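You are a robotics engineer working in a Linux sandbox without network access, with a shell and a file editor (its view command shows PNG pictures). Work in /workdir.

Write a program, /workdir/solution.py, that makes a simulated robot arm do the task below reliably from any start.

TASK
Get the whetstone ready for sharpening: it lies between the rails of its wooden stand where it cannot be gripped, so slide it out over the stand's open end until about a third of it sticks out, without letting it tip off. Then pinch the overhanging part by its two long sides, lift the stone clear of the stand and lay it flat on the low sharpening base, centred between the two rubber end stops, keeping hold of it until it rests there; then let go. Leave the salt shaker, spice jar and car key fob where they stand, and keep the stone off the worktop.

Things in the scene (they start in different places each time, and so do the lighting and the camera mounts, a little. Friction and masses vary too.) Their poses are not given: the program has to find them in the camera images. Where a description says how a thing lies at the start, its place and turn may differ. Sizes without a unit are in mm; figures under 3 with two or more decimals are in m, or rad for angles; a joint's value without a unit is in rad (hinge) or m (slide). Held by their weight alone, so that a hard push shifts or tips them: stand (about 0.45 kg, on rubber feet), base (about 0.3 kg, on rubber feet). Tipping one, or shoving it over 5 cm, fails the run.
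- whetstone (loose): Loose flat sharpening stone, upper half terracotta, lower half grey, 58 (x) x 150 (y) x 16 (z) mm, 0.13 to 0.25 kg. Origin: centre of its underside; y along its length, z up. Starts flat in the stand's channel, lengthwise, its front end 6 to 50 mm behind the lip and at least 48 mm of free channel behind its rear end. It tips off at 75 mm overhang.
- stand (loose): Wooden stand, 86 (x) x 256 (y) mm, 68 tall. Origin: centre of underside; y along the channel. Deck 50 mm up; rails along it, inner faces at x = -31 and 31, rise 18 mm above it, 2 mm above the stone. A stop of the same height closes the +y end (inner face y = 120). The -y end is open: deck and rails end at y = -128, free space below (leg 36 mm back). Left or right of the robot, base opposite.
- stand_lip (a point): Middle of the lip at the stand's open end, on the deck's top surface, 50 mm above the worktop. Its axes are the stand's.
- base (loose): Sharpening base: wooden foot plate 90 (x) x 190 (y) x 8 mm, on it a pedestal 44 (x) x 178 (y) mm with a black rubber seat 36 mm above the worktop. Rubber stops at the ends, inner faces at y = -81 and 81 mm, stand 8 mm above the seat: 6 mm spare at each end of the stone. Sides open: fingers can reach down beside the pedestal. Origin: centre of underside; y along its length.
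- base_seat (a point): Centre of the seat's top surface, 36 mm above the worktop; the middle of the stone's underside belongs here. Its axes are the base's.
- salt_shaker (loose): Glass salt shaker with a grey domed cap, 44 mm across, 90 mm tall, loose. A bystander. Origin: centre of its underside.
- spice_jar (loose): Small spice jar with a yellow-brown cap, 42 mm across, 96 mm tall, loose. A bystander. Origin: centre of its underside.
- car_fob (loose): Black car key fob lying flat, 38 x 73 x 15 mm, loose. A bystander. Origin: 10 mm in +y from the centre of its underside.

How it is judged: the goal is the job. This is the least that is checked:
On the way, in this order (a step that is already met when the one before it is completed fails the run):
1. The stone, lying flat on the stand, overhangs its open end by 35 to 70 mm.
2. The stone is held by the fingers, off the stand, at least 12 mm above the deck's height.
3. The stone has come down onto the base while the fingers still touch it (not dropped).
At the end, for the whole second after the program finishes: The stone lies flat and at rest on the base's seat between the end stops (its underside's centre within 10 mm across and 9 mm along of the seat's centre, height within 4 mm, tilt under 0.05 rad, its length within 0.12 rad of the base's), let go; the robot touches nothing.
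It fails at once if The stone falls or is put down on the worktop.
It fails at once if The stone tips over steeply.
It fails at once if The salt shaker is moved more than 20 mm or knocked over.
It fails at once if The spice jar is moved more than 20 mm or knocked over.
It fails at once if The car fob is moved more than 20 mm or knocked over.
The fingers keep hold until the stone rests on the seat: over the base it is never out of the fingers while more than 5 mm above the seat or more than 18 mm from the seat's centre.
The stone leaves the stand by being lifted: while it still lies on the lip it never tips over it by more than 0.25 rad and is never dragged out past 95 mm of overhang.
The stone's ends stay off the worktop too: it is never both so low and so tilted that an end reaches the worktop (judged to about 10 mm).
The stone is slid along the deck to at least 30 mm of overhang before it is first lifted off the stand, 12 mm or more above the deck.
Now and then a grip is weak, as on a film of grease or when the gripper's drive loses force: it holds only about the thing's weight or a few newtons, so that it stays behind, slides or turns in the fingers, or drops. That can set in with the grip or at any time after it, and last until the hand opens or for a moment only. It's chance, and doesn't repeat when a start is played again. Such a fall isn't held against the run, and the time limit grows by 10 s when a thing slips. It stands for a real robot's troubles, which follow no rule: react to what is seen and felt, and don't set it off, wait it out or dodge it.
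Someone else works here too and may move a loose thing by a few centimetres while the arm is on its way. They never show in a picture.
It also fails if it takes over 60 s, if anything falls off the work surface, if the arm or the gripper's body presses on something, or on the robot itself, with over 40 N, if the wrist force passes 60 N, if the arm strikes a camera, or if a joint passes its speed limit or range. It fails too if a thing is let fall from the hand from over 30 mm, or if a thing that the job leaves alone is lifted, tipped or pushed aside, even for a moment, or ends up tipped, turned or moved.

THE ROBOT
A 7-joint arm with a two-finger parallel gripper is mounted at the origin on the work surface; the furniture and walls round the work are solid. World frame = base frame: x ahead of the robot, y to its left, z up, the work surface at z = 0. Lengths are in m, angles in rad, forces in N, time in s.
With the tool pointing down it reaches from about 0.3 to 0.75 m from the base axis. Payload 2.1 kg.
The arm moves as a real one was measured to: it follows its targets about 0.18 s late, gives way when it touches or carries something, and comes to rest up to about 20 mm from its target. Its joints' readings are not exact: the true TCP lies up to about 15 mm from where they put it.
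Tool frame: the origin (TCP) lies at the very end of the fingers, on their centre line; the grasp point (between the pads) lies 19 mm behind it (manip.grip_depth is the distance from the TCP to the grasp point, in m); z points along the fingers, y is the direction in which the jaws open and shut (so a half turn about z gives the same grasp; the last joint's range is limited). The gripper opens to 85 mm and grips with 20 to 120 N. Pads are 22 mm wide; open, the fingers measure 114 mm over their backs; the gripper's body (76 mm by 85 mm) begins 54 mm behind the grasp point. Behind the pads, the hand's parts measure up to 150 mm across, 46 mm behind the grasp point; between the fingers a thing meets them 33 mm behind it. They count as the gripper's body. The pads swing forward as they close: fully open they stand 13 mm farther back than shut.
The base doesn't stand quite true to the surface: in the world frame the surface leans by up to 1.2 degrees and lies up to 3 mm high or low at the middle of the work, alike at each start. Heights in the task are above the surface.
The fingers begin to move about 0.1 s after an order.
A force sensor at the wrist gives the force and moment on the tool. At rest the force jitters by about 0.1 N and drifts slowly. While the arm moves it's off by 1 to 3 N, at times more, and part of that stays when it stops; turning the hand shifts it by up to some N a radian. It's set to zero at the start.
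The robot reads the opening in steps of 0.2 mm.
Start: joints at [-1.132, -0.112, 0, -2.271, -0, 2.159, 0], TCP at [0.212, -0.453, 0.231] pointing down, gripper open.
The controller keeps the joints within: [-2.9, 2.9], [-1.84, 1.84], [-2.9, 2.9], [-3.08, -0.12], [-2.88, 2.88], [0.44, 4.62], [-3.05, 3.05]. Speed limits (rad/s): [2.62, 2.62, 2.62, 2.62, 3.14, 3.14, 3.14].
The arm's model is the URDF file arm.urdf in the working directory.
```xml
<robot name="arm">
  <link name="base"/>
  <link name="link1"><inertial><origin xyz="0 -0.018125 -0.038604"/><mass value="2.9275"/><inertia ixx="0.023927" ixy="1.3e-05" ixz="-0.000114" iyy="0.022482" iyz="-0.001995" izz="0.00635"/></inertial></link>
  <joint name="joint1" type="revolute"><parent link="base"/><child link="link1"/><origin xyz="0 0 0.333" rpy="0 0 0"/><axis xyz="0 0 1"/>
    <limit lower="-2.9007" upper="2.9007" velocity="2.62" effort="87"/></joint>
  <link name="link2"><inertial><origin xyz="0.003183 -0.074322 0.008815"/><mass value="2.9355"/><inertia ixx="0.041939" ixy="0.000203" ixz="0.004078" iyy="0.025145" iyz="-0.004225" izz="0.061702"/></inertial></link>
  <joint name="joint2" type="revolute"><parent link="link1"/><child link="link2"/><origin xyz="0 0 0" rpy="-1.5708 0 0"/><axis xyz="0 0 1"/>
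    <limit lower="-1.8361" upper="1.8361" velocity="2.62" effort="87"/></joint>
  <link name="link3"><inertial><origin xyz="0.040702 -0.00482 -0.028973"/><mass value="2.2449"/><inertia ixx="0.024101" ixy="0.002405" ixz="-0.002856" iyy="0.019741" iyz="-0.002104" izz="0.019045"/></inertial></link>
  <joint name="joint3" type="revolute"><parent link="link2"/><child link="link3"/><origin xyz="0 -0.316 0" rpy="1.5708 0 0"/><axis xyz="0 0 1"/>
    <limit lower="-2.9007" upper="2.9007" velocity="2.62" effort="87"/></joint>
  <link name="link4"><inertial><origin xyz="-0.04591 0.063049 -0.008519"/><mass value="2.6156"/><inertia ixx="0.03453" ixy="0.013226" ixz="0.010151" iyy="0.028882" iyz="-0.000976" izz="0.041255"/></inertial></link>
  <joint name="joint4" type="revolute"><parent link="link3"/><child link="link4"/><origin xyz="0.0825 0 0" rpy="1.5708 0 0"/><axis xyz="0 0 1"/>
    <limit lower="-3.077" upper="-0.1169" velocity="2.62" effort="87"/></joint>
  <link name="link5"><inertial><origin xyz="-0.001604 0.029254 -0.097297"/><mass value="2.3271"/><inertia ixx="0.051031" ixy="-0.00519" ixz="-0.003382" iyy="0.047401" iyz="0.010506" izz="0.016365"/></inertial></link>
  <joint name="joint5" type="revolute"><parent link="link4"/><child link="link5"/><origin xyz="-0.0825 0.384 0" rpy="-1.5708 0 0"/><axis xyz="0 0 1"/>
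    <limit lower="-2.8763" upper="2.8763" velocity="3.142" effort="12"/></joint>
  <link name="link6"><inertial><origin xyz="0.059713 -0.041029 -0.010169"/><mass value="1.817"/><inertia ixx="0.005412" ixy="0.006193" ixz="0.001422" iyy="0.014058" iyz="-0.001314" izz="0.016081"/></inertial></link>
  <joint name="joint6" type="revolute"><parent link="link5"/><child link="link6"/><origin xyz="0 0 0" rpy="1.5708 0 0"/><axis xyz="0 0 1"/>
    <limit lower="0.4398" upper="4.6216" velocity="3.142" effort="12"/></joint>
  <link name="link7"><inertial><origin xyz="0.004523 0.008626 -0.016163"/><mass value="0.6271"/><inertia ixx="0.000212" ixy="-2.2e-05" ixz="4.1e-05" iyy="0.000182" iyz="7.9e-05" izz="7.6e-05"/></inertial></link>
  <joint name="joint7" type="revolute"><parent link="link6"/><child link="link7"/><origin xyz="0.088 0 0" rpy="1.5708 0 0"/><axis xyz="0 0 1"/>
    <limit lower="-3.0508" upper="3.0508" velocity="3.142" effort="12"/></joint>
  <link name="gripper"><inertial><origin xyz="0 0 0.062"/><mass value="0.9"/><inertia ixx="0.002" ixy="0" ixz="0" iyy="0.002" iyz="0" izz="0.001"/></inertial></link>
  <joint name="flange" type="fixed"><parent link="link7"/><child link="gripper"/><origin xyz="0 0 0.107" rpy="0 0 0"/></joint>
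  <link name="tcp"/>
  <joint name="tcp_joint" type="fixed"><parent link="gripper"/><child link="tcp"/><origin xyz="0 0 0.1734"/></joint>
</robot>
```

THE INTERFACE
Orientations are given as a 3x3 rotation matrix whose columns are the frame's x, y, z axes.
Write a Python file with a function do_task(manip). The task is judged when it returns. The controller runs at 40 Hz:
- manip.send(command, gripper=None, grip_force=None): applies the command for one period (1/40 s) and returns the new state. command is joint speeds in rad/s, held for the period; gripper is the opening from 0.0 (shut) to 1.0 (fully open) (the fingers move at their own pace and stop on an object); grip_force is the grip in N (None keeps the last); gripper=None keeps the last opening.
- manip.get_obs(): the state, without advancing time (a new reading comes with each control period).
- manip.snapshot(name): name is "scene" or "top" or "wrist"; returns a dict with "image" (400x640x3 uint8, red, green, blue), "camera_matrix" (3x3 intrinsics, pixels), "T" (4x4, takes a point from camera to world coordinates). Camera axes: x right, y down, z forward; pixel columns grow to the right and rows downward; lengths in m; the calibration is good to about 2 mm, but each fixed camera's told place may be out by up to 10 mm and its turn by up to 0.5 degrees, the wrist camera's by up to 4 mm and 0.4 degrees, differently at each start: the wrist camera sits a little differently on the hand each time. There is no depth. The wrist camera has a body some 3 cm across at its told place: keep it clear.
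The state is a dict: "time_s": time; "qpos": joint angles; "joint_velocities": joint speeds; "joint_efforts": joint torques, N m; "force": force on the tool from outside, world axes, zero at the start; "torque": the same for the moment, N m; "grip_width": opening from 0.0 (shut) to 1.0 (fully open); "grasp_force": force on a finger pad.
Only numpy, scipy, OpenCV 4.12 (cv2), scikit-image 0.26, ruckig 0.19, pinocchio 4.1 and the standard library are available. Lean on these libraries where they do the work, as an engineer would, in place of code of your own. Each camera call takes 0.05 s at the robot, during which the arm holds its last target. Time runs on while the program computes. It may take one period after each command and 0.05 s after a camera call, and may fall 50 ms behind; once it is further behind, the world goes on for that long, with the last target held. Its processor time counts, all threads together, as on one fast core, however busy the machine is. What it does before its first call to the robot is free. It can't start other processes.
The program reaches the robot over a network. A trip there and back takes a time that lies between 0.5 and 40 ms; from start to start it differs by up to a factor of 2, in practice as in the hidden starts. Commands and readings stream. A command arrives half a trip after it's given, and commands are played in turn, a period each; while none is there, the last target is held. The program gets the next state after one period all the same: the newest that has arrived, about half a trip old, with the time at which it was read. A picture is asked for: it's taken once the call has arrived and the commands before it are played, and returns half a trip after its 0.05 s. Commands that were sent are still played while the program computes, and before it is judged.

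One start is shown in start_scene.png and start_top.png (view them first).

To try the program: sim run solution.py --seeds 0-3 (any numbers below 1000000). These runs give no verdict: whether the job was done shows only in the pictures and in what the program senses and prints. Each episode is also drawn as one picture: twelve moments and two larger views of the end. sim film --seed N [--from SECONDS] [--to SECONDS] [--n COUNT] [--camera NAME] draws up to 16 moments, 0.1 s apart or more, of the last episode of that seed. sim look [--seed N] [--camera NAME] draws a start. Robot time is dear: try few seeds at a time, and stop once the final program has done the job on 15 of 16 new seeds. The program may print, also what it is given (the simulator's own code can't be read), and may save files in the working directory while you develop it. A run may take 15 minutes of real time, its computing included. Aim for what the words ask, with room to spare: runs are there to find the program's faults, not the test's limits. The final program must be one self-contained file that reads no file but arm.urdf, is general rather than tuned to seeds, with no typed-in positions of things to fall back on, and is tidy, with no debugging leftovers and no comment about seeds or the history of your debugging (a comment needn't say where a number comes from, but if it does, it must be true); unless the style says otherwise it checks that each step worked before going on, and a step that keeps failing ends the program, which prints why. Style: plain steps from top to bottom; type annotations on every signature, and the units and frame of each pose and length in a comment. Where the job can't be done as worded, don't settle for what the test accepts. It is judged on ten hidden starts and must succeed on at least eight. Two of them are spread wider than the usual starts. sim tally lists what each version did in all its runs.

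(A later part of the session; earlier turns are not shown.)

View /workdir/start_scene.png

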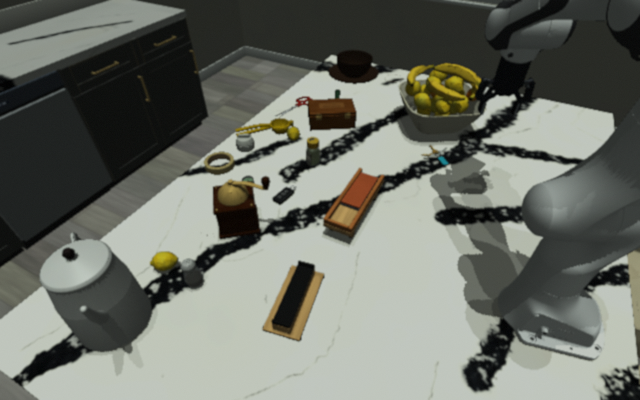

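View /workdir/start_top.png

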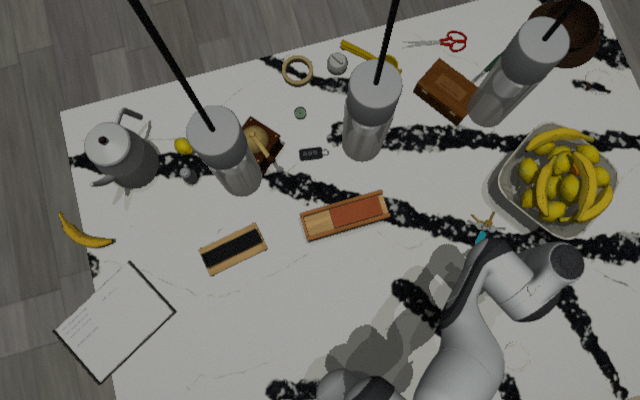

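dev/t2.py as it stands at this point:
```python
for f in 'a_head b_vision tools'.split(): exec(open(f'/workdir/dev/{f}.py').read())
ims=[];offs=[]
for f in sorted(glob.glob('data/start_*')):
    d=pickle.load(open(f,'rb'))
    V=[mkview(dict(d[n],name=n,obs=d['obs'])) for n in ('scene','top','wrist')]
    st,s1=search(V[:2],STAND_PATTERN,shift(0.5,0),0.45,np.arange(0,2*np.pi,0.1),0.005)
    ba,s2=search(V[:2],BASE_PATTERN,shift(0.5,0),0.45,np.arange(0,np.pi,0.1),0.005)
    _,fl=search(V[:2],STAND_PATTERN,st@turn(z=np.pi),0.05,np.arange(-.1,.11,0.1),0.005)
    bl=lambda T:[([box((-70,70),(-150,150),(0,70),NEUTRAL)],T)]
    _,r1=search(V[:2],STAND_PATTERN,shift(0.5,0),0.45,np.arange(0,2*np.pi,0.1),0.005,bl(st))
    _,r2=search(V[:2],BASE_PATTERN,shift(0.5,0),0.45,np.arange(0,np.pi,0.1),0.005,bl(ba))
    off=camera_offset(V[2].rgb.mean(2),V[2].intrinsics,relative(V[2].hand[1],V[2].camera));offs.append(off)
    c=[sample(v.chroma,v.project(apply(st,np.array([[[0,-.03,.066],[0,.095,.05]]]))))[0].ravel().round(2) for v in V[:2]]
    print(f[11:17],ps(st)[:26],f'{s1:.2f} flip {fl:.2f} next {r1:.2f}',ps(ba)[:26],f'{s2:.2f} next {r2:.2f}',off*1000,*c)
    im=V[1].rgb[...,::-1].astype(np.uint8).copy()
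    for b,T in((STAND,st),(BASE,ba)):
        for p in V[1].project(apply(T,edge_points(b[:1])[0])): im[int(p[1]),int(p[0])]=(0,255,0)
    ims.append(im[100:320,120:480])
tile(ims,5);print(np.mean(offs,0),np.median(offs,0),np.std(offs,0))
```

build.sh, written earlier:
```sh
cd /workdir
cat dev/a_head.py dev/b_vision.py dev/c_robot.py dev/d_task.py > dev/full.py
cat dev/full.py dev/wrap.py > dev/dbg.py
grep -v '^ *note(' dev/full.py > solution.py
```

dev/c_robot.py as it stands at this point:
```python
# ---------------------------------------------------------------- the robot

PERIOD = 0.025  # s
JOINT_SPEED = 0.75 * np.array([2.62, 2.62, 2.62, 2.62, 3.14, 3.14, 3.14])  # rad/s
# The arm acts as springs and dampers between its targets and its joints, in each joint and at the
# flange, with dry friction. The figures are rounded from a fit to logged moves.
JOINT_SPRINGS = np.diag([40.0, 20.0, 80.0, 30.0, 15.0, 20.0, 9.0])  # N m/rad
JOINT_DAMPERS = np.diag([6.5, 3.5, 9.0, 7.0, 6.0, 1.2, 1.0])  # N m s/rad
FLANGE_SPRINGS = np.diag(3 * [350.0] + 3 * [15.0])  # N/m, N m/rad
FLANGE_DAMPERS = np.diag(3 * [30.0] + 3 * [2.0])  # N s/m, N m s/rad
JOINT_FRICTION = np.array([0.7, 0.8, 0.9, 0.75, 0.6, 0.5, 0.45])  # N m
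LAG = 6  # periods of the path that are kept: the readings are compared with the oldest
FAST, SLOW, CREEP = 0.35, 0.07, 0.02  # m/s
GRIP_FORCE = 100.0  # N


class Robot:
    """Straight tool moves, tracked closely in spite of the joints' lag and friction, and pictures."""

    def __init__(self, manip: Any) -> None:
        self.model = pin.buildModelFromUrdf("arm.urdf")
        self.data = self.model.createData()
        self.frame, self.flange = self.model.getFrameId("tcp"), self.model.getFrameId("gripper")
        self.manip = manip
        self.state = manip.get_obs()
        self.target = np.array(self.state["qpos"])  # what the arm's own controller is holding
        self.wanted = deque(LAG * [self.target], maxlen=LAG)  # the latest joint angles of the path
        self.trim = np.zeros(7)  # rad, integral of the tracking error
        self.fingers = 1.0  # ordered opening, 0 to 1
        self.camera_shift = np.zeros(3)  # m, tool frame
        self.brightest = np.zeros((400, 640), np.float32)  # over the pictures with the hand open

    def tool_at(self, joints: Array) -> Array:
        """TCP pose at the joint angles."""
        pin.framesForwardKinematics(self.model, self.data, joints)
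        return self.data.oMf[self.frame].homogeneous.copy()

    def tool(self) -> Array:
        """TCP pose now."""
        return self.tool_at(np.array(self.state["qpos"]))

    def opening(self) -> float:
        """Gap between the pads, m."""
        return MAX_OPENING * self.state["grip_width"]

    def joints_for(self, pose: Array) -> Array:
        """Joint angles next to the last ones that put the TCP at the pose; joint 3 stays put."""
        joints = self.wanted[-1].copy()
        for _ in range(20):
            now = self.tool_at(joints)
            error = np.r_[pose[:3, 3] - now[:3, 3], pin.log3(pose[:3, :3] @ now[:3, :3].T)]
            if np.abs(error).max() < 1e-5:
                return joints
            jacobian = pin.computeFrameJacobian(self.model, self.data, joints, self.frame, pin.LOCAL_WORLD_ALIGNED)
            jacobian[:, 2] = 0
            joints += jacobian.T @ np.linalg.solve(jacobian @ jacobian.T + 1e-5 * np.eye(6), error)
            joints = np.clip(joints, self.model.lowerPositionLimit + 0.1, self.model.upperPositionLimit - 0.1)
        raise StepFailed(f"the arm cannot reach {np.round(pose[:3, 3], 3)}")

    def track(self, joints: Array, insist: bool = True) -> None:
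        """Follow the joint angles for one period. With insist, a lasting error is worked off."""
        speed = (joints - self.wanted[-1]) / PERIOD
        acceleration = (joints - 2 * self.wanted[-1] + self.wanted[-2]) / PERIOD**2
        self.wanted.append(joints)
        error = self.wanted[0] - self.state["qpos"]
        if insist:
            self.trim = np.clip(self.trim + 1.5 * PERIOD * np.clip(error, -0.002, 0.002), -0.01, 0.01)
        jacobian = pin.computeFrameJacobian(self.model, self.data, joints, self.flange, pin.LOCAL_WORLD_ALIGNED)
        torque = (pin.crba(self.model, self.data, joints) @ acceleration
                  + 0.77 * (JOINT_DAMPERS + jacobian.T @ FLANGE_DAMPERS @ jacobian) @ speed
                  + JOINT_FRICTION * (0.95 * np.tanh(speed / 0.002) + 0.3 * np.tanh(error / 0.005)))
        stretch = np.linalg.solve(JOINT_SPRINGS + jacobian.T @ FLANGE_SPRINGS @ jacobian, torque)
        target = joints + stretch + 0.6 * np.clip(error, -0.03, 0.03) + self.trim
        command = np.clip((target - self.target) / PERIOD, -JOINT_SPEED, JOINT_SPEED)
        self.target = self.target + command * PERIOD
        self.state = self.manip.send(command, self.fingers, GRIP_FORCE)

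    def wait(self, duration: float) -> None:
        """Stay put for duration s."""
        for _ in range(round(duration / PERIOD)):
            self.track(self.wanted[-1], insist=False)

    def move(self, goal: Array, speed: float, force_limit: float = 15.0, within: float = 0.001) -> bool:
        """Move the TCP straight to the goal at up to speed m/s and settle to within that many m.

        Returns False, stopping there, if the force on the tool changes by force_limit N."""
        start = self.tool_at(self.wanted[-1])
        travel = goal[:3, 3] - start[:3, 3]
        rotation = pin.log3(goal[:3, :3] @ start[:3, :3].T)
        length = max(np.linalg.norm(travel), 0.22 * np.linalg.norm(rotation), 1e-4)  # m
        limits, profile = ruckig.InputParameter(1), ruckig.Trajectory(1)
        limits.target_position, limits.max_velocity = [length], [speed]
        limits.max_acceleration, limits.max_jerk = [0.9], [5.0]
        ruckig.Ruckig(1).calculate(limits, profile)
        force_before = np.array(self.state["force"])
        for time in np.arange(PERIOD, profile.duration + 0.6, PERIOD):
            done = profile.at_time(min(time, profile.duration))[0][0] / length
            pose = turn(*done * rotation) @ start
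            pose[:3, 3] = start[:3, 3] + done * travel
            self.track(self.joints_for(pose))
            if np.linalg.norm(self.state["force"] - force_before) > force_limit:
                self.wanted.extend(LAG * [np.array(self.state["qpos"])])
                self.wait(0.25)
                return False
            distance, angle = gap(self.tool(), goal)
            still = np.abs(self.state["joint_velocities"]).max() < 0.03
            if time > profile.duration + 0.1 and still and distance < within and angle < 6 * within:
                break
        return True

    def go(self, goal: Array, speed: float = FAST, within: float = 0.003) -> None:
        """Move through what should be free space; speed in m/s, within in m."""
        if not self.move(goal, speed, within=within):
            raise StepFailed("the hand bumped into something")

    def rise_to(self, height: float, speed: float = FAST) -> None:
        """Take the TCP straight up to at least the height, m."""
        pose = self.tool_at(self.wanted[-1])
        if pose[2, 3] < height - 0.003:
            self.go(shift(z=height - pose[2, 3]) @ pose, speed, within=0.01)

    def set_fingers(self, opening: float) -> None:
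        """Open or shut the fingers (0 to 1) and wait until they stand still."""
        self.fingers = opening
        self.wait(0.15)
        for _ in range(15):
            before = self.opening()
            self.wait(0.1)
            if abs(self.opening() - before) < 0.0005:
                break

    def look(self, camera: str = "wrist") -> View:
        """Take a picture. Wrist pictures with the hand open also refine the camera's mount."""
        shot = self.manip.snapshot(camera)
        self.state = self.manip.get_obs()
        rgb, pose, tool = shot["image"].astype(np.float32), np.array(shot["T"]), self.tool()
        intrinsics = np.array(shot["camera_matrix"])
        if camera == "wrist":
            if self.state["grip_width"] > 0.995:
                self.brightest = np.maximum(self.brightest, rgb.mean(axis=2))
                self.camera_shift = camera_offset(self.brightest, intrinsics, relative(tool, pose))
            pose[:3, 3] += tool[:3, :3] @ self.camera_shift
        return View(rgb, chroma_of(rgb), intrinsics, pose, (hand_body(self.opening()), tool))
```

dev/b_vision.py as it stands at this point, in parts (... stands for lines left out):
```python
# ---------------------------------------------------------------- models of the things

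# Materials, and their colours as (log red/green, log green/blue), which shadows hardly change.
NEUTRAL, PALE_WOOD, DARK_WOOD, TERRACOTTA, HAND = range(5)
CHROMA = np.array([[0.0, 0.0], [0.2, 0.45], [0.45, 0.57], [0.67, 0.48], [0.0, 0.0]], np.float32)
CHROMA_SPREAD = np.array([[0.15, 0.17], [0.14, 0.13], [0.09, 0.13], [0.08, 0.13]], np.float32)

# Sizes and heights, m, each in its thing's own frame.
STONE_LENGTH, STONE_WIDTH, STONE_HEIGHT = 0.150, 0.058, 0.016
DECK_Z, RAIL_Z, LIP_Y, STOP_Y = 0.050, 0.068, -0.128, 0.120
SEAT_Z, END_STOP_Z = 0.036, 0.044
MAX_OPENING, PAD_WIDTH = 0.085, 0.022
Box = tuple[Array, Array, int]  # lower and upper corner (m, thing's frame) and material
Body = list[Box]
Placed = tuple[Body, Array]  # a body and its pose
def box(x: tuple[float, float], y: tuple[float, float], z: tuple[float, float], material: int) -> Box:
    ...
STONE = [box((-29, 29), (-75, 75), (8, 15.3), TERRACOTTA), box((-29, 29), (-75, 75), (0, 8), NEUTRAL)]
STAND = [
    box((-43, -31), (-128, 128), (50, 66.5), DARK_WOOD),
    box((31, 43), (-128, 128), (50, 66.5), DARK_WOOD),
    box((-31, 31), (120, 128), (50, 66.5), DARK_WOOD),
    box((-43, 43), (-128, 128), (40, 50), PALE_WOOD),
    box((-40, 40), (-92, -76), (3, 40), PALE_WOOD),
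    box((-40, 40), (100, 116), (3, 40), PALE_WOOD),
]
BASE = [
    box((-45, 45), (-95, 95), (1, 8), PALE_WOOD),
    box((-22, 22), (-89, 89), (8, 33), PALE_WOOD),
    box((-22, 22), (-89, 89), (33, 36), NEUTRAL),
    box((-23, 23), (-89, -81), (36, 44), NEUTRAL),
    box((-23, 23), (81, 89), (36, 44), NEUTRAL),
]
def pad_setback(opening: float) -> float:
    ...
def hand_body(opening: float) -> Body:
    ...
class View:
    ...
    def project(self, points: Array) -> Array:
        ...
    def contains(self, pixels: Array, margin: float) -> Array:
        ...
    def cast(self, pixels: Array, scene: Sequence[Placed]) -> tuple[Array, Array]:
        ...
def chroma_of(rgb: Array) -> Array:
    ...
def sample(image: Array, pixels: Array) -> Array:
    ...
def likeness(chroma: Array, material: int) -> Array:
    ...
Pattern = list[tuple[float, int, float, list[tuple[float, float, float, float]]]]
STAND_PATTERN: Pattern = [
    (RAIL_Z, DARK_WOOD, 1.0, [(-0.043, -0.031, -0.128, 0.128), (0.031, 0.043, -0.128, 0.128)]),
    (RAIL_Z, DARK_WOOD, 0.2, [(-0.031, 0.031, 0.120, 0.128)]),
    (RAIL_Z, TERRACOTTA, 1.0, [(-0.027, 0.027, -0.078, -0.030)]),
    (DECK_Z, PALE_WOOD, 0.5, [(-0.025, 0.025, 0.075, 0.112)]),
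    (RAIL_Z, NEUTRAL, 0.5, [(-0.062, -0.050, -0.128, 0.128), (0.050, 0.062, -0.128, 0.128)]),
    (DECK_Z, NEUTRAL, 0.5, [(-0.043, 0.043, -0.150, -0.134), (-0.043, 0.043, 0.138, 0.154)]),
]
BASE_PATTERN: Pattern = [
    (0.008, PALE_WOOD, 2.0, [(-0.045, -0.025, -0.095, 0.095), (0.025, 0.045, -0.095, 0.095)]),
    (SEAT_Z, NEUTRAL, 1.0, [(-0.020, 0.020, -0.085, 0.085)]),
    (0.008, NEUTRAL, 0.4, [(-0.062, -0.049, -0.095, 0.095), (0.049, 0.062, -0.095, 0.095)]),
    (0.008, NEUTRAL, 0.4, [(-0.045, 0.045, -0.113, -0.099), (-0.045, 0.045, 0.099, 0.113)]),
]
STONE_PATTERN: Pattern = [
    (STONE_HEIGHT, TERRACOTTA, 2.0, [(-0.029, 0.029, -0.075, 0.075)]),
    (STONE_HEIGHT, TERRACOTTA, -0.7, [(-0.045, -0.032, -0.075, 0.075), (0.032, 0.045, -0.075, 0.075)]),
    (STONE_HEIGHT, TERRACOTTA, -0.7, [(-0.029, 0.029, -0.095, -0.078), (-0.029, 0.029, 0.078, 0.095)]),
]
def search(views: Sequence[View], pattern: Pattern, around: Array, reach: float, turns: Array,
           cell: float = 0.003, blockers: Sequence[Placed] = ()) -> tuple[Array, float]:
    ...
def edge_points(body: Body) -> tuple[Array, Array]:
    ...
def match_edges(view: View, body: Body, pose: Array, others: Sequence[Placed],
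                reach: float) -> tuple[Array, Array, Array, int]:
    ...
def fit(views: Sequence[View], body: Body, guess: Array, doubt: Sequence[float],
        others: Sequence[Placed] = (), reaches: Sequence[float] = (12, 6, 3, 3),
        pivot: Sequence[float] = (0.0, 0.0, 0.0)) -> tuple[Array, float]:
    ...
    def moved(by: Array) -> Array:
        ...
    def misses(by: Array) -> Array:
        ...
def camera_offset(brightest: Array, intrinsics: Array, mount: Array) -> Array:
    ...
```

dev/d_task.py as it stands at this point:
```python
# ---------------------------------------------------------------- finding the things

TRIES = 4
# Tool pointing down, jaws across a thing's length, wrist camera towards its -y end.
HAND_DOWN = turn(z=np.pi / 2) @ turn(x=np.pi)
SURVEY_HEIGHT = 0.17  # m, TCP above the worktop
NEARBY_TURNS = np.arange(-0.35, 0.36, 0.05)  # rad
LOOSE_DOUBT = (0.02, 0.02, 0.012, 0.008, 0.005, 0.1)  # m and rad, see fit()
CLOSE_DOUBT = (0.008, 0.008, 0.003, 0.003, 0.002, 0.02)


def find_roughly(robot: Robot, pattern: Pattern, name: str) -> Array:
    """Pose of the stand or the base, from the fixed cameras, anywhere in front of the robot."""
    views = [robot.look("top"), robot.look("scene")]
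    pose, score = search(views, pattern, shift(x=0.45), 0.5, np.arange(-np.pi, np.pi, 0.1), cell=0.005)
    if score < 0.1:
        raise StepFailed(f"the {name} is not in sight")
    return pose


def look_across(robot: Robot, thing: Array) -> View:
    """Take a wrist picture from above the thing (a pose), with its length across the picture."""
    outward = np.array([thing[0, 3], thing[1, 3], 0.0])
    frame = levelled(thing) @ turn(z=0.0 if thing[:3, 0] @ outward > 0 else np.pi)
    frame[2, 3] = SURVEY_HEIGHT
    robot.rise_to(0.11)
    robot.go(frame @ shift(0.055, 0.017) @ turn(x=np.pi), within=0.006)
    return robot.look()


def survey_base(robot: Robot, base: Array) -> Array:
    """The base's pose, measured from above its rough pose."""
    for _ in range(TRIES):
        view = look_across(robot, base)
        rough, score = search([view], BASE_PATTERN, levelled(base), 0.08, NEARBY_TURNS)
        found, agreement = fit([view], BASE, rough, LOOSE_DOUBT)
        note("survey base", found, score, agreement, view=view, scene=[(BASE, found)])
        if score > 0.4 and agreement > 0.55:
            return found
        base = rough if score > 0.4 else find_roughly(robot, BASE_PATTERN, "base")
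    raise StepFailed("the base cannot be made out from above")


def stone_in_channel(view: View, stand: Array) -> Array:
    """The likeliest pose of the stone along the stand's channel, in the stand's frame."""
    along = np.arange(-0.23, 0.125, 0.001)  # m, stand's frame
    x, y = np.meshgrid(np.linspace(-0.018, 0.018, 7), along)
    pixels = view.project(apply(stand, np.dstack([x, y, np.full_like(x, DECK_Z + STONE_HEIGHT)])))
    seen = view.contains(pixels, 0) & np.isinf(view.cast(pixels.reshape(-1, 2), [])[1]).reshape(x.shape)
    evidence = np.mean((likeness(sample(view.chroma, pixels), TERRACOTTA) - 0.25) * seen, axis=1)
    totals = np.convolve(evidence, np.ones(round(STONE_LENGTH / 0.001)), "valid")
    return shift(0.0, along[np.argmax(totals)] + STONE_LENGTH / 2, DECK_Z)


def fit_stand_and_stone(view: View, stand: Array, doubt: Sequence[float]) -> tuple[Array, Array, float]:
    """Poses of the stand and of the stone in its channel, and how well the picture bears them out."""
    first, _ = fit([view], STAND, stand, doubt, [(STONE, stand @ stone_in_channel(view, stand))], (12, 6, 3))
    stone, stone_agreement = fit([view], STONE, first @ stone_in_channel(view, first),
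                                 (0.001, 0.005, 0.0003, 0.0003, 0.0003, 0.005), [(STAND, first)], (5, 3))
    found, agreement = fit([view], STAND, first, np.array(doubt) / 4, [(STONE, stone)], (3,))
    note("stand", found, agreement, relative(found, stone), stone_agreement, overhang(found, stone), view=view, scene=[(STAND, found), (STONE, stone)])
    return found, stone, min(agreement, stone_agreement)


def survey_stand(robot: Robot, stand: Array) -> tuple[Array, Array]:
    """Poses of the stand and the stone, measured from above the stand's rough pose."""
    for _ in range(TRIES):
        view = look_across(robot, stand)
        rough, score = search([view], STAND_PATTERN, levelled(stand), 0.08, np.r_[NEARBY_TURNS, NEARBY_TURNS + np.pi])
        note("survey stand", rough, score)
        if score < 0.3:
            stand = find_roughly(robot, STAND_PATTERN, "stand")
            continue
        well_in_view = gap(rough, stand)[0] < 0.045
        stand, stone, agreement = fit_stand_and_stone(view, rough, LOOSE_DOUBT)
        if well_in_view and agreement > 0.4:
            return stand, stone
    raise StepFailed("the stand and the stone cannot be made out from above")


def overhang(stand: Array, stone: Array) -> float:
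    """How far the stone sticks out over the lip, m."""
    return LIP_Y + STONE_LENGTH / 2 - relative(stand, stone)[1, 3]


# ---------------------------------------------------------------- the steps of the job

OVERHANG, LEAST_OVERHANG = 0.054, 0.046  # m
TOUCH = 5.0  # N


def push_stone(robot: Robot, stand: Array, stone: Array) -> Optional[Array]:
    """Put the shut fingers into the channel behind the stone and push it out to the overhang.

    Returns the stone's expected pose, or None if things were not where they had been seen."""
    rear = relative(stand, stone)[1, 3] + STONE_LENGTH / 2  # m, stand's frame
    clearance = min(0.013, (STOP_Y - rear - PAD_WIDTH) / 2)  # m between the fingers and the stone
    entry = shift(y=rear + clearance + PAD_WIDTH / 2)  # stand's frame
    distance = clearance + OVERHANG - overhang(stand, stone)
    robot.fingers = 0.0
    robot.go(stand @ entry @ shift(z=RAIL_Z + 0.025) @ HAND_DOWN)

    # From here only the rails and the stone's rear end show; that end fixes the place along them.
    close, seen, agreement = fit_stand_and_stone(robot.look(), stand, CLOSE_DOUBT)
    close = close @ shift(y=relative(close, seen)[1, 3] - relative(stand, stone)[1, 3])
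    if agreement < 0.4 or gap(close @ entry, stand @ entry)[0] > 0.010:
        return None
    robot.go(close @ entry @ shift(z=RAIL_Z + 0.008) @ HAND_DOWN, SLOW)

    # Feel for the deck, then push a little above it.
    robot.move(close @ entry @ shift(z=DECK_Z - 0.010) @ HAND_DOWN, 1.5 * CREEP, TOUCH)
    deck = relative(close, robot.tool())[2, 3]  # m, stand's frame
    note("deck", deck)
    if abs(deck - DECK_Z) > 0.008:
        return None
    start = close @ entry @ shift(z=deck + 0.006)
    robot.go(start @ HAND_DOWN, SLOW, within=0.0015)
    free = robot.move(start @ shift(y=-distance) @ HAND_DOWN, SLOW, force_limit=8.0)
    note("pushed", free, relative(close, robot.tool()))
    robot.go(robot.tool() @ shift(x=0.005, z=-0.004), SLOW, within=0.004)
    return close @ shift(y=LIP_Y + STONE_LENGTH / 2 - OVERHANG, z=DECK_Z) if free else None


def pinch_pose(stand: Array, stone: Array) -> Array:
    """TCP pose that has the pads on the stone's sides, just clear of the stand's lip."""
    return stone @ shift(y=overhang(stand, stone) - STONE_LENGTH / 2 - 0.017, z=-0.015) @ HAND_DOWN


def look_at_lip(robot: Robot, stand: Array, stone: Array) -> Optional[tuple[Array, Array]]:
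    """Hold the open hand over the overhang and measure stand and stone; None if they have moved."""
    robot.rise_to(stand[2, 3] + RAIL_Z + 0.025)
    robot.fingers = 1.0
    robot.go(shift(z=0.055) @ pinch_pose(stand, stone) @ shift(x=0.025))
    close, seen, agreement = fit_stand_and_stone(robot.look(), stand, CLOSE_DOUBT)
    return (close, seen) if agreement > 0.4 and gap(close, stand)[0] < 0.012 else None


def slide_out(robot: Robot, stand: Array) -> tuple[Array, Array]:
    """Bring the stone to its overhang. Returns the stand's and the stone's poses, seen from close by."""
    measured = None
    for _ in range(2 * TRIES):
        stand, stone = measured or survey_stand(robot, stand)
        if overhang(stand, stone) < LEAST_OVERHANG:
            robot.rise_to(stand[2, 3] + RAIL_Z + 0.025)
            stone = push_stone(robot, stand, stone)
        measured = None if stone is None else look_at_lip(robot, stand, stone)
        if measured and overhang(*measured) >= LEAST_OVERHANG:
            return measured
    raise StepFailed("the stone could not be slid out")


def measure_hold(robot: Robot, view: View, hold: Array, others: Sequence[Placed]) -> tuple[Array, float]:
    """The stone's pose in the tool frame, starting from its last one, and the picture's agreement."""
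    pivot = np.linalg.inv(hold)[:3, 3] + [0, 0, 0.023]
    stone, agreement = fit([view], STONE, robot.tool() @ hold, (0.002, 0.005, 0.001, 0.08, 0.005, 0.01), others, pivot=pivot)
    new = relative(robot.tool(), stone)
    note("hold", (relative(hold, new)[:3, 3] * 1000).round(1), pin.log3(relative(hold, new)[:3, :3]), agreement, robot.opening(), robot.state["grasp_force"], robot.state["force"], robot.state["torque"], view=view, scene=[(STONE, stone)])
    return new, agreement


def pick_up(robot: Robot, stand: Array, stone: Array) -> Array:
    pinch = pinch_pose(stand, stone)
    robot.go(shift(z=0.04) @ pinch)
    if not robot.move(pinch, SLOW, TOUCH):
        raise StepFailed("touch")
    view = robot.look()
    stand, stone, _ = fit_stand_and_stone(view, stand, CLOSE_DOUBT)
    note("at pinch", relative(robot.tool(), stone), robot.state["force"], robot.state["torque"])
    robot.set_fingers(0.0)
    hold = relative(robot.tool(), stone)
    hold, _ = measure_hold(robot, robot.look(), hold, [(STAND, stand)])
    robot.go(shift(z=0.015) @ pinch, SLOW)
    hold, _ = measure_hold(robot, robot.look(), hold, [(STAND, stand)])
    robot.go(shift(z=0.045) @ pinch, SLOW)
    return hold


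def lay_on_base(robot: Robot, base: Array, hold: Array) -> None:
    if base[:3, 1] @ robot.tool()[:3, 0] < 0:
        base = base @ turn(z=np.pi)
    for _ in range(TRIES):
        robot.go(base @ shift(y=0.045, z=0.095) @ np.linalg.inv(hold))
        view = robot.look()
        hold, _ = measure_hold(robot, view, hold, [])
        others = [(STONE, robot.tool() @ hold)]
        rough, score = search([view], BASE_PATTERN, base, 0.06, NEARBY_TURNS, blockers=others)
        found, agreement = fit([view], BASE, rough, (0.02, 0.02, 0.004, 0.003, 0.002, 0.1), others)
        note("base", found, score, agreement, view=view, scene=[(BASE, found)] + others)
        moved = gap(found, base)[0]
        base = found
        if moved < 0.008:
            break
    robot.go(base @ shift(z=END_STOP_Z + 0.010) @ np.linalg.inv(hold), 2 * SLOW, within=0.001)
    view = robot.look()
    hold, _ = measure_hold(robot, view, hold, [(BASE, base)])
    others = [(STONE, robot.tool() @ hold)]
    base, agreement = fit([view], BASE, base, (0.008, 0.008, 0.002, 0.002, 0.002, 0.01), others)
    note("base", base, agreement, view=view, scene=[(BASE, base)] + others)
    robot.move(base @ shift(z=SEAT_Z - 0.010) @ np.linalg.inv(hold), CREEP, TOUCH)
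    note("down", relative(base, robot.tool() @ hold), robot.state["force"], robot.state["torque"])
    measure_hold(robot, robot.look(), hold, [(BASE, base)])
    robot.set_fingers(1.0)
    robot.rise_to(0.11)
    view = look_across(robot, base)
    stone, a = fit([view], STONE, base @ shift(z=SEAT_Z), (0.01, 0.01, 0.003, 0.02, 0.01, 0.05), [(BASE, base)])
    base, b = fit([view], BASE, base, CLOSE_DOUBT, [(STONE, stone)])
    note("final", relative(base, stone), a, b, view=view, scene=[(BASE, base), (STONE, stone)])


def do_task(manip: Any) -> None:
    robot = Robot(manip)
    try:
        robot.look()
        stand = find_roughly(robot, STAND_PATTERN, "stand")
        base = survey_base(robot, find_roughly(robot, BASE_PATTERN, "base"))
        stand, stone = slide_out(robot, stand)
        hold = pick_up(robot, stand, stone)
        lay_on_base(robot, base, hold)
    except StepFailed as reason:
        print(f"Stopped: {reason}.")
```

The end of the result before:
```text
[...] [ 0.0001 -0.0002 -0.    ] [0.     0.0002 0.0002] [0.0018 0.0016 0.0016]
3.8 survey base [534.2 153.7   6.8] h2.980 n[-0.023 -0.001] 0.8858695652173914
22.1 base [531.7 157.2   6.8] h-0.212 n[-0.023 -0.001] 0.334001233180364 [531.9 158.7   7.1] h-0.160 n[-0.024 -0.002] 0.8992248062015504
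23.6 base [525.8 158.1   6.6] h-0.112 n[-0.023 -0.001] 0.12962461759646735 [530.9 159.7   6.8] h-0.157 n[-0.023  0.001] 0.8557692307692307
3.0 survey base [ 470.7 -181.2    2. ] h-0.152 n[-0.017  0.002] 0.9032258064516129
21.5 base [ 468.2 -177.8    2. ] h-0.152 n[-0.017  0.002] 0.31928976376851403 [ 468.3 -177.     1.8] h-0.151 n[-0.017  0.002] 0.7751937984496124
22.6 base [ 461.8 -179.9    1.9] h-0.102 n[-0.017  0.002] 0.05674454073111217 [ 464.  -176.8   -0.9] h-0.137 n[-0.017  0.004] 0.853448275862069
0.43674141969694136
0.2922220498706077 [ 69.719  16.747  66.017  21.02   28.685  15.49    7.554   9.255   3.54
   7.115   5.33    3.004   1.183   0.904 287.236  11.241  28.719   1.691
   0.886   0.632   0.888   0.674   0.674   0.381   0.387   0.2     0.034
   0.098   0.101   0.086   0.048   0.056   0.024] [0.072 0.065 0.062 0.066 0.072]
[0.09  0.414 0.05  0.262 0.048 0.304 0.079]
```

```bash
cd /workdir; python3 - <<'E'
s=open('dev/c_robot.py').read()
s=s.replace("[40.0, 20.0, 80.0, 30.0, 15.0, 20.0, 9.0]","[55.0, 18.0, 70.0, 25.0, 28.0, 17.0, 8.0]").replace("[6.5, 3.5, 9.0, 7.0, 6.0, 1.2, 1.0]","[8.0, 3.5, 7.5, 6.0, 3.0, 1.2, 1.0]").replace("[350.0] + 3 * [15.0]","[310.0] + 3 * [12.5]").replace("[30.0] + 3 * [2.0]","[29.0] + 3 * [1.8]").replace("[0.7, 0.8, 0.9, 0.75, 0.6, 0.5, 0.45]","[0.8, 0.7, 0.9, 0.7, 0.65, 0.42, 0.4]")
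s=s.replace("@ acceleration\n","@ acceleration + jacobian[2] * self.load\n").replace("        self.camera_shift = np.zeros(3)","        self.load = 0.0  # N, weight that is being carried\n        self.camera_shift = np.zeros(3)")
s=s.replace("0.77 * (JOINT","0.85 * (JOINT").replace("profile.duration + 0.6","profile.duration + 0.45")
open('dev/c_robot.py','w').write(s)
s=open('dev/b_vision.py').read()
s=s.replace("[0.14, 0.13], [0.09","[0.16, 0.14], [0.09").replace("[0.2, 0.45]","[0.18, 0.46]")
open('dev/b_vision.py','w').write(s)
s=open('dev/d_task.py').read()
s=s.replace("(0.02, 0.02, 0.012, 0.008, 0.005, 0.1)","(0.02, 0.02, 0.012, 0.012, 0.01, 0.1)").replace("(0.008, 0.008, 0.003, 0.003, 0.002, 0.02)","(0.008, 0.008, 0.002, 0.002, 0.002, 0.008)")
s=s.replace("if score < 0.1:","if score < 0.03:").replace("score > 0.4","score > 0.2").replace("score < 0.3","score < 0.2").replace("[0] > 0.010","[0] > 0.012")
a=s.index('def measure_hold');b=s.index('    if base[:3, 1] @')
s=s[:a]+'''def measure_hold(robot: Robot, view: View, hold: Array, others: Sequence[Placed]) -> tuple[Array, float]:
    stone, agreement = fit([view], STONE, robot.tool() @ hold, (1e-5, 0.005, 1e-5, 1e-5, 1e-5, 1e-5), others, (6, 3))
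    slide = relative(robot.tool() @ hold, stone)[1, 3]
    note("hold", slide * 1000, agreement, robot.opening(), robot.state["grasp_force"], robot.state["force"], robot.state["torque"], view=view, scene=[(STONE, stone)])
    if abs(slide) > 0.001 or agreement < 0.6:
        for i in range(3):
            for c in ("wrist", "scene", "top"):
                note("SLIP", robot.opening(), robot.state["grasp_force"], robot.state["force"], view=robot.look(c), scene=[(STONE, robot.tool() @ hold)])
            robot.wait(0.5)
        raise StepFailed("slip")
    return hold, agreement


def pick_up(robot: Robot, stand: Array, stone: Array) -> Array:
    pinch = pinch_pose(stand, stone)
    robot.go(shift(z=0.04) @ pinch)
    if not robot.move(pinch, SLOW, TOUCH):
        raise StepFailed("touch")
    view = robot.look()
    stone, a = fit([view], STONE, stone, CLOSE_DOUBT, [(STAND, stand)])
    note("at pinch", relative(robot.tool(), stone), a, robot.state["force"], robot.state["torque"])
    robot.set_fingers(0.0)
    stone, a = fit([robot.look()], STONE, stone, (0.003, 0.003, 0.001, 1e-4, 1e-4, 0.01), [(STAND, stand)])
    hold = relative(robot.tool(), stone)
    note("held", hold, a, robot.state["force"], robot.state["torque"])
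    robot.load = 1.9
    robot.go(shift(z=0.015) @ pinch, SLOW)
    hold, _ = measure_hold(robot, robot.look(), hold, [(STAND, stand)])
    robot.go(shift(z=0.040) @ pinch, SLOW)
    return hold


def lay_on_base(robot: Robot, base: Array, hold: Array) -> None:
'''+s[b:]
s=s.replace("robot.go(base @ shift(y=0.045, z=0.095) @ np.linalg.inv(hold))","robot.go(base @ shift(y=0.045, z=0.090) @ np.linalg.inv(hold), 0.25)")
s=s.replace("    robot.set_fingers(1.0)\n","    robot.load = 0.0\n    robot.set_fingers(1.0)\n").replace("if moved < 0.008","if moved < 0.012")
open('dev/d_task.py','w').write(s)
E
python3 dev/t2.py | cut -c1-110 | sed -n '15p;18p'; sh dev/build.sh; sim run dev/dbg.py --seeds 1-2,5-10 | grep -v drawn
```

```text
6bb749 [515. 285.   0.] h-0.083 n 0.54 flip 0.10 next 0.00 [460. -55.   0.] h0.100 n[ 0.13 next 0.00 [ 2.8 -0.
8a2b91 [ 610. -160.    0.] h0.200 0.35 flip 0.25 next -0.00 [635. 200.   0.] h3.100 n[ 0.31 next 0.00 [-0.8 -2
seed 1: ran (6.69 s, 0.93 s of it while the program computed)
  peaks (forces smoothed over 0.04 s; joint_speed as a share of its limit): {'wrist_N': 8.58, 'joint_speed': 0.46}
  printed:
      4.2 survey base [644.9 188.2  10.9] h-0.041 n[-0.02 -0.  ] 0.8475 0.8641
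    Stopped: the hand bumped into something.
    end 5.4 7cd9c2 cam [-0.8 -2.4  0. ]
seed 2: ran (26.26 s, 1.53 s of it while the program computed)
  peaks (forces smoothed over 0.04 s; joint_speed as a share of its limit): {'wrist_N': 8.29, 'joint_speed': 0.56}; upsets: ['base was moved 19 mm at 2.6 s']
  printed:
      3.2 survey base [481.7 -90.3   2.1] h-0.218 n[-0.015  0.002] 0.9236 0.9286
      5.1 survey stand [439.8 262.9   0. ] h-0.192 n[0. 0.] 0.9553
      5.1 stand [439.5 261.4   8. ] h-0.200 n[-0.012 -0.008] 0.7704 [ -0.2 -23.6  50.3] h-0.000 n[0.    0.001] 0.9340 -0.0294
      7.0 stand [436.8 261.9   7.9] h-0.199 n[-0.012 -0.008] 0.8889 [  0.  -20.2  50. ] h0.000 n[0. 0.] 0.9524 -0.0328
      8.9 deck 0.0528
     11.4 pushed True [ -0.4 -21.5  57.1] h-1.570 n[-0.002 -0.002]
     13.5 stand [436.4 263.6   6.1] h-0.202 n[-0.012 -0.008] 0.7857 [  -0.9 -105.5   50.1] h-0.002 n[-0.  0.] 0.9697 0.0525
     15.3 at pinch [ 40.9  -0.2 -15.6] h-1.572 n[-0. -0.] 1.0000 [-0.02   0.245  0.278] [-0.044  0.053  0.007]
     15.8 held [ 40.9  -0.4 -14.8] h-1.574 n[0.    0.001] 1.0000 [-0.095  0.688  0.828] [0.031 0.111 0.001]
     16.5 hold 0.0394 1.0000 0.0562 106.1299 [ 0.043  0.202 -2.217] [-0.12   0.097  0.002]
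     18.9 hold 0.0407 0.9444 0.0562 106.1379 [-0.026  0.363 -1.624] [-0.109  0.058  0.   ]
     18.9 base [480.  -87.3   2.6] h-0.218 n[-0.015  0.001] 0.3741 0.7597
     20.2 hold 0.1362 1.0000 0.0562 106.1388 [-0.194  0.041 -1.721] [-0.112  0.085  0.004]
     20.2 base [479.6 -86.8   2.8] h-0.216 n[-0.015  0.002] 0.8750
     21.5 down [-0.5  0.5 36.4] h-0.001 n[ 0.002 -0.001] [-1.584  0.581  1.348] [-0.01   0.494  0.008]
     21.5 hold 0.0782 0.9848 0.0562 106.2539 [-1.31   0.746  1.245] [-0.005  0.494  0.003]
     24.8 final [-0.6 -0.2 37.9] h-0.006 n[-0.001 -0.003] 0.9906 0.8770
    end 24.8 61abcd cam [-2.4  0.8 -1.2]
seed 5: ran (39.23 s, 2.82 s of it while the program computed)
  peaks (forces smoothed over 0.04 s; joint_speed as a share of its limit): {'wrist_N': 1.62, 'joint_speed': 0.48}
  printed:
      3.8 survey base [556.  165.8   7. ] h-0.224 n[-0.015 -0.   ] 0.9721 0.9076
      5.7 survey stand [ 493.1 -202.2    0. ] h-0.092 n[0. 0.] 0.4213
      5.7 stand [ 491.5 -201.4    2.7] h-0.103 n[-0.001  0.003] 0.8513 [  0.2 -18.8  50.2] h0.000 n[ 0. -0.] 0.9811 -0.0342
      7.7 stand [ 490.9 -201.3    2.3] h-0.102 n[-0.001  0.003] 0.6602 [   0. -155.   50.] h-0.000 n[0. 0.] 0.0000 0.1020
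     10.1 survey stand [ 491.5 -201.4    2.7] h-0.103 n[0. 0.] 0.4205
     10.1 stand [ 491.3 -201.4    2.7] h-0.103 n[0.    0.003] 0.8550 [  0.5 -18.8  50.2] h0.001 n[-0. -0.] 0.8868 -0.0342
     12.0 stand [ 490.8 -201.4    2.3] h-0.101 n[0.    0.003] 0.6857 [   0. -155.   50.] h-0.000 n[0. 0.] 0.0000 0.1020
     14.3 survey stand [ 491.3 -201.4    2.7] h-0.103 n[0. 0.] 0.3970
     14.3 stand [ 491.3 -201.4    2.8] h-0.103 n[0.001 0.001] 0.8550 [  0.5 -18.8  50.2] h-0.000 n[-0. -0.] 0.9151 -0.0342
     16.3 stand [ 490.7 -201.4    2.2] h-0.101 n[0.001 0.001] 0.7075 [  -0. -155.   50.] h-0.000 n[0. 0.] 0.0000 0.1020
     18.6 survey stand [ 491.3 -201.4    2.8] h-0.103 n[0. 0.] 0.3971
     18.6 stand [ 491.4 -201.5    2.7] h-0.103 n[0.    0.002] 0.8587 [  0.4 -18.8  50.2] h-0.001 n[-0. -0.] 0.8962 -0.0342
     20.6 stand [ 490.8 -201.4    2.3] h-0.102 n[-0.     0.002] 0.6602 [   0. -155.   50.] h-0.000 n[0. 0.] 0.0000 0.1020
     22.9 survey stand [ 491.4 -201.5    2.7] h-0.103 n[0. 0.] 0.4080
     22.9 stand [ 491.4 -201.4    2.8] h-0.103 n[0.001 0.001] 0.8476 [  0.5 -18.8  50.1] h-0.000 n[-0. -0.] 0.9057 -0.0342
     24.9 stand [ 490.7 -201.4    2.2] h-0.102 n[0.    0.001] 0.6952 [   0. -155.   50.] h-0.000 n[0. 0.] 0.0000 0.1020
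     27.2 survey stand [ 491.4 -201.4    2.8] h-0.103 n[0. 0.] 0.3992
     27.2 stand [ 491.4 -201.4    2.8] h-0.103 n[0.001 0.001] 0.8625 [  0.5 -18.7  50.2] h-0.001 n[-0. -0.] 0.9151 -0.0343
     29.2 stand [ 490.7 -201.4    2.1] h-0.102 n[0.001 0.001] 0.6981 [  -0.  -155.    50.1] h-0.000 n[0. 0.] 0.0000 0.1020
     31.5 survey stand [ 491.4 -201.4    2.8] h-0.103 n[0. 0.] 0.4007
     31.5 stand [ 491.3 -201.4    2.8] h-0.103 n[0.001 0.   ] 0.8736 [  0.4 -18.8  50.2] h-0.001 n[-0. -0.] 0.9151 -0.0342
     33.5 stand [ 490.7 -201.4    2.2] h-0.102 n[0.001 0.   ] 0.7170 [  -0. -155.   50.] h-0.000 n[0. 0.] 0.0000 0.1020
     35.8 survey stand [ 491.3 -201.4    2.8] h-0.103 n[0. 0.] 0.3964
     35.8 stand [ 491.4 -201.5    2.7] h-0.103 n[-0.     0.002] 0.8401 [  0.4 -18.8  50.2] h-0.000 n[-0. -0.] 0.8868 -0.0342
     37.7 stand [ 490.8 -201.4    2.4] h-0.102 n[-0.     0.002] 0.6893 [  -0. -155.   50.] h-0.000 n[0. 0.] 0.0000 0.1020
    Stopped: the stone could not be slid out.
    end 37.7 1e8c31 cam [ 3.6  1.6 -2. ]
seed 6: ran (25.87 s, 1.43 s of it while the program computed)
  peaks (forces smoothed over 0.04 s; joint_speed as a share of its limit): {'wrist_N': 7.91, 'joint_speed': 0.55}
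  printed:
      3.2 survey base [ 553.2 -158.2    4.2] h3.066 n[-0.015  0.   ] 0.9478 0.9076
      5.1 survey stand [519.1 192.6   0. ] h-0.042 n[0. 0.] 0.8610
      5.1 stand [518.2 189.3   8.2] h-0.054 n[-0.008 -0.005] 0.8033 [ -0.6 -45.4  50.4] h-0.001 n[0. 0.] 0.9811 -0.0076
      7.1 stand [515.6 189.5   7.8] h-0.052 n[-0.008 -0.005] 0.9326 [ -1.1 -41.7  49.9] h-0.003 n[0. 0.] 0.9836 -0.0113
      8.9 deck 0.0530
     11.2 pushed True [ -0.1 -20.6  57.8] h-1.569 n[-0.    -0.001]
     13.3 stand [514.8 191.2   6.6] h-0.056 n[-0.008 -0.005] 0.8193 [  -1.  -105.3   50.1] h0.001 n[0. 0.] 0.9706 0.0523
     15.1 at pinch [ 42.2  -1.8 -14.8] h-1.577 n[-0.     0.002] 0.9429 [-0.401 -0.786  0.412] [-0.078  0.091 -0.037]
     15.6 held [ 42.8  -2.  -14.2] h-1.597 n[0.    0.003] 0.9259 [-0.503 -0.723  1.163] [-0.112  0.088 -0.038]
     16.3 hold -0.1849 0.8148 0.0562 105.9737 [-0.506 -0.658 -1.065] [-0.12   0.034 -0.033]
     18.5 hold -0.0343 0.8519 0.0562 105.9688 [-0.504 -0.822 -1.178] [-0.154  0.113 -0.041]
     18.5 base [ 550.7 -153.5    4.2] h-0.072 n[-0.016  0.001] 0.3440 0.8203
     19.8 hold -0.4087 0.8000 0.0562 105.9765 [-0.618 -0.686 -1.077] [-0.141  0.094 -0.02 ]
     19.8 base [ 549.9 -152.8    3.7] h-0.073 n[-0.016  0.001] 0.8919
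     21.2 down [ 1.1 -0.3 36.7] h0.001 n[-0.001  0.   ] [-2.142 -0.345  1.09 ] [-0.049  0.51  -0.04 ]
     21.2 hold -0.3038 0.8000 0.0562 105.9473 [-1.964 -0.183  1.098] [-0.022  0.503 -0.053]
     24.4 final [ 2.  -1.2 37.4] h-0.010 n[0.    0.001] 0.9811 0.8926
    end 24.4 fd2ef8 cam [0.8 1.2 2.4]
seed 7: ran (24.42 s, 1.35 s of it while the program computed)
  peaks (forces smoothed over 0.04 s; joint_speed as a share of its limit): {'wrist_N': 9.08, 'joint_speed': 0.49}
  printed:
      4.0 survey base [544.8 183.7   8. ] h0.173 n[-0.018 -0.003] 0.9771 0.9130
      6.0 survey stand [ 515.1 -171.8    0. ] h-0.142 n[0. 0.] 0.8045
      6.0 stand [ 514.4 -172.4    3.7] h-0.127 n[-0.003  0.   ] 0.7351 [ -0.1 -34.1  50.1] h-0.000 n[0. 0.] 0.9340 -0.0189
      8.1 stand [ 513.9 -172.4    3.4] h-0.122 n[-0.003 -0.   ] 0.8876 [ -0.4 -29.2  50. ] h-0.001 n[0. 0.] 0.7302 -0.0238
     10.0 deck 0.0525
     12.0 pushed True [ -0.6 -21.   58.2] h-1.571 n[-0.001 -0.   ]
     14.1 stand [ 510.1 -168.2    1.6] h-0.130 n[-0.003 -0.   ] 0.7571 [   1.6 -106.    50.1] h0.005 n[0. 0.] 1.0000 0.0530
     16.2 at pinch [ 42.3  -0.8 -14.8] h-1.573 n[-0.002  0.002] 0.9706 [-0.899  0.163  0.   ] [-0.049  0.093  0.007]
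     16.8 held [ 42.3  -0.9 -14.3] h-1.578 n[-0.002  0.003] 0.9630 [-1.841 -0.192  2.625] [-0.015  0.509  0.182]
     17.5 hold 0.0188 0.9815 0.0562 106.0989 [-0.448 -0.286 -1.959] [-0.143  0.079  0.002]
     20.8 hold -0.3741 0.5741 0.0562 106.0931 [-0.802  0.088 -1.782] [-0.12   0.097  0.013]
     20.8 SLIP 0.0562 106.0931 [-0.802  0.088 -1.782]
     20.8 SLIP 0.0562 106.0941 [-0.673 -0.136 -1.751]
     20.8 SLIP 0.0562 106.0948 [-0.669 -0.275 -1.819]
     21.6 SLIP 0.0562 106.0963 [-0.775 -0.146 -1.947]
     21.6 SLIP 0.0562 106.0966 [-0.702 -0.397 -1.738]
     21.6 SLIP 0.0562 106.0968 [-0.596 -0.274 -1.853]
     22.4 SLIP 0.0562 106.0993 [-0.568 -0.255 -2.053]
     22.4 SLIP 0.0562 106.0982 [-0.526 -0.461 -1.702]
     22.4 SLIP 0.0562 106.0984 [-0.625 -0.058 -1.877]
    Stopped: slip.
    end 23.1 f04783 cam [ 0.4 -1.2  0.4]
seed 8: ran (22.72 s, 1.25 s of it while the program computed)
  peaks (forces smoothed over 0.04 s; joint_speed as a share of its limit): {'wrist_N': 10.53, 'joint_speed': 0.47}; upsets: ['base was moved 16 mm at 2.3 s']
  printed:
      2.9 survey base [ 498.3 -260.9    2. ] h3.082 n[-0.009  0.001] 0.8554 0.9580
      4.9 survey stand [450.  101.9   0. ] h0.158 n[0. 0.] 0.8744
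      4.9 stand [448.6 100.    5. ] h0.148 n[-0.004 -0.003] 0.8097 [ -0.4 -25.   50.1] h0.001 n[0. 0.] 0.4906 -0.0280
      6.9 stand [446.8  99.7   5.1] h0.150 n[-0.004 -0.003] 0.9213 [ -0.1 -32.7  49.9] h-0.001 n[0. 0.] 0.9825 -0.0203
      8.8 deck 0.0524
     11.6 pushed True [ -0.6 -21.8  57. ] h-1.571 n[-0.004 -0.   ]
     13.7 stand [444.7 101.6   3.4] h0.147 n[-0.004 -0.003] 0.8434 [  -0.8 -118.2   50.1] h-0.002 n[ 0. -0.] 1.0000 0.0652
     15.8 at pinch [ 27.8  -1.1 -15.2] h-1.570 n[-0.001  0.003] 0.8514 [ 0.996  1.122 -0.05 ] [-0.055  0.067  0.001]
     16.3 held [ 27.9  -0.2 -14.4] h-1.574 n[-0.001  0.004] 0.9667 [0.319 1.315 2.901] [0.033 0.193 0.013]
     17.0 hold -0.0036 0.9500 0.0562 106.0569 [ 1.172  0.961 -1.864] [-0.112  0.039  0.003]
     19.1 hold 1.5392 0.9153 0.0562 106.0483 [ 1.08   0.794 -1.519] [-0.124  0.087 -0.002]
     19.1 SLIP 0.0562 106.0483 [ 1.08   0.794 -1.519]
     19.1 SLIP 0.0562 106.0491 [ 1.051  0.856 -1.354]
     19.1 SLIP 0.0562 106.0498 [ 1.077  1.249 -1.392]
     19.9 SLIP 0.0562 106.0535 [ 0.909  1.158 -1.619]
     19.9 SLIP 0.0562 106.0529 [ 1.033  0.999 -1.685]
     19.9 SLIP 0.0562 106.0543 [ 0.945  0.985 -1.572]
     20.7 SLIP 0.0562 106.0557 [ 0.739  0.947 -1.71 ]
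     20.7 SLIP 0.0562 106.0540 [ 0.972  1.016 -1.705]
     20.7 SLIP 0.0562 106.0541 [ 0.922  1.001 -1.709]
    Stopped: slip.
    end 21.4 f91649 cam [-0.4 -1.2  0.4]
seed 9: ran (27.22 s, 1.46 s of it while the program computed)
  peaks (forces smoothed over 0.04 s; joint_speed as a share of its limit): {'wrist_N': 11.14, 'joint_speed': 0.56}; upsets: ['base was moved 22 mm at 3.1 s']
  printed:
      3.7 survey base [442.1 124.8   5.8] h-2.926 n[-0.016 -0.003] 0.9193 0.9022
      5.5 survey stand [ 444.9 -201.4    0. ] h0.158 n[0. 0.] 0.8917
      5.5 stand [ 444.5 -200.9    2.5] h0.147 n[-0.003  0.005] 0.6866 [ -0.3 -26.   50.1] h-0.002 n[ 0. -0.] 0.9623 -0.0270
      7.5 stand [ 445.1 -200.8    2. ] h0.150 n[-0.003  0.005] 0.6512 [ -0.3 -22.   50. ] h-0.004 n[0. 0.] 0.9194 -0.0310
      9.4 deck 0.0521
     11.6 pushed True [ -0.8 -21.3  58.2] h-1.570 n[-0.002 -0.001]
     13.7 stand [ 440.3 -199.9   -0.1] h0.148 n[-0.003  0.005] 0.5493 [   1.5 -105.4   50.2] h0.001 n[0. 0.] 1.0000 0.0524
     15.4 at pinch [ 43.9  -0.3 -15. ] h-1.576 n[-0.001  0.001] 0.9412 [-0.73   0.102 -0.155] [-0.06   0.067 -0.021]
     16.0 held [ 43.7  -1.  -14.7] h-1.579 n[-0.002  0.002] 0.9259 [-1.258 -0.434  1.099] [-0.158  0.211  0.113]
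     16.6 hold 0.0287 0.9259 0.0562 106.1849 [-0.467 -0.211 -2.403] [-0.157  0.005 -0.01 ]
     19.9 hold -0.3533 0.7778 0.0562 106.1658 [-0.564 -0.27  -2.246] [-0.131  0.02  -0.014]
     19.9 base [439.3 127.2   5.3] h0.217 n[-0.016 -0.003] 0.2440 0.8413
     21.2 hold -0.3159 0.7846 0.0562 106.1672 [-0.768 -0.065 -2.503] [-0.123  0.05  -0.004]
     21.2 base [438.7 127.3   4.6] h0.220 n[-0.016 -0.003] 0.5688
     22.5 down [ 0.3 -0.5 37.2] h-0.003 n[ 0.001 -0.   ] [-1.765  0.141 -0.149] [0.064 0.415 0.08 ]
     22.5 hold -0.3669 0.7576 0.0562 106.4973 [-1.806 -0.042 -0.017] [0.06  0.411 0.08 ]
     25.7 final [ 1.5 -3.6 37.2] h-0.013 n[-0.    -0.003] 0.7736 0.9091
    end 25.7 27d4ea cam [0.4 1.6 0.4]
seed 10: ran (26.1 s, 1.48 s of it while the program computed)
  peaks (forces smoothed over 0.04 s; joint_speed as a share of its limit): {'wrist_N': 6.92, 'joint_speed': 0.55}
  printed:
      3.1 survey base [ 571.  -277.9    4.2] h0.179 n[-0.007  0.   ] 0.9503 0.9247
      4.9 survey stand [609.4  79.9   0. ] h-0.192 n[0. 0.] 0.9266
      4.9 stand [608.6  78.6   9. ] h-0.166 n[-0.009  0.001] 0.9294 [  0.5 -11.3  50. ] h-0.000 n[0. 0.] 0.9811 -0.0417
      6.9 stand [606.6  78.9   8.6] h-0.166 n[-0.009  0.   ] 0.9213 [ 0.6 -7.1 50. ] h0.001 n[0. 0.] 0.8889 -0.0459
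      8.7 deck 0.0536
     11.4 pushed True [ -0.2 -20.7  58.1] h-1.570 n[-0.    -0.002]
     13.6 stand [605.   81.8   6.5] h-0.166 n[-0.009  0.   ] 0.7857 [   0.1 -105.6   50. ] h-0.001 n[ 0. -0.] 1.0000 0.0526
     15.3 at pinch [ 40.8  -0.6 -14.7] h-1.571 n[0.    0.001] 0.8000 [ 0.26  -0.456 -0.076] [-0.046  0.092  0.004]
     15.9 held [ 40.8  -0.8 -13.9] h-1.579 n[0.    0.002] 0.9630 [ 0.657 -0.315  0.396] [ 0.027  0.068 -0.009]
     16.5 hold -0.0051 0.9630 0.0562 106.0730 [ 0.906 -0.401 -1.662] [-0.104  0.034  0.007]
     18.7 hold 0.1787 0.8148 0.0562 106.0599 [ 0.111 -0.348 -2.017] [-0.112  0.091 -0.016]
     18.7 base [ 568.7 -273.7    3.5] h0.177 n[-0.008 -0.   ] 0.3670 0.8372
     20.0 hold 0.1091 0.8615 0.0562 106.0707 [ 0.344 -0.251 -1.821] [-0.132  0.064 -0.007]
     20.0 base [ 567.8 -273.1    3.5] h0.181 n[-0.008  0.001] 0.8661
     21.4 down [ 0.5  0.4 36.7] h-0.003 n[ 0. -0.] [ 0.139 -0.615 -0.87 ] [-0.139  0.133 -0.02 ]
     21.4 hold 0.1039 0.8333 0.0562 106.2439 [ 0.194 -0.355 -1.058] [-0.151  0.131 -0.024]
     24.6 final [ 1.   0.3 37.7] h-0.007 n[-0.     0.003] 0.9906 0.8607
    end 24.6 bfd45c cam [-1.6 -2.4 -2.4]
8 run
```

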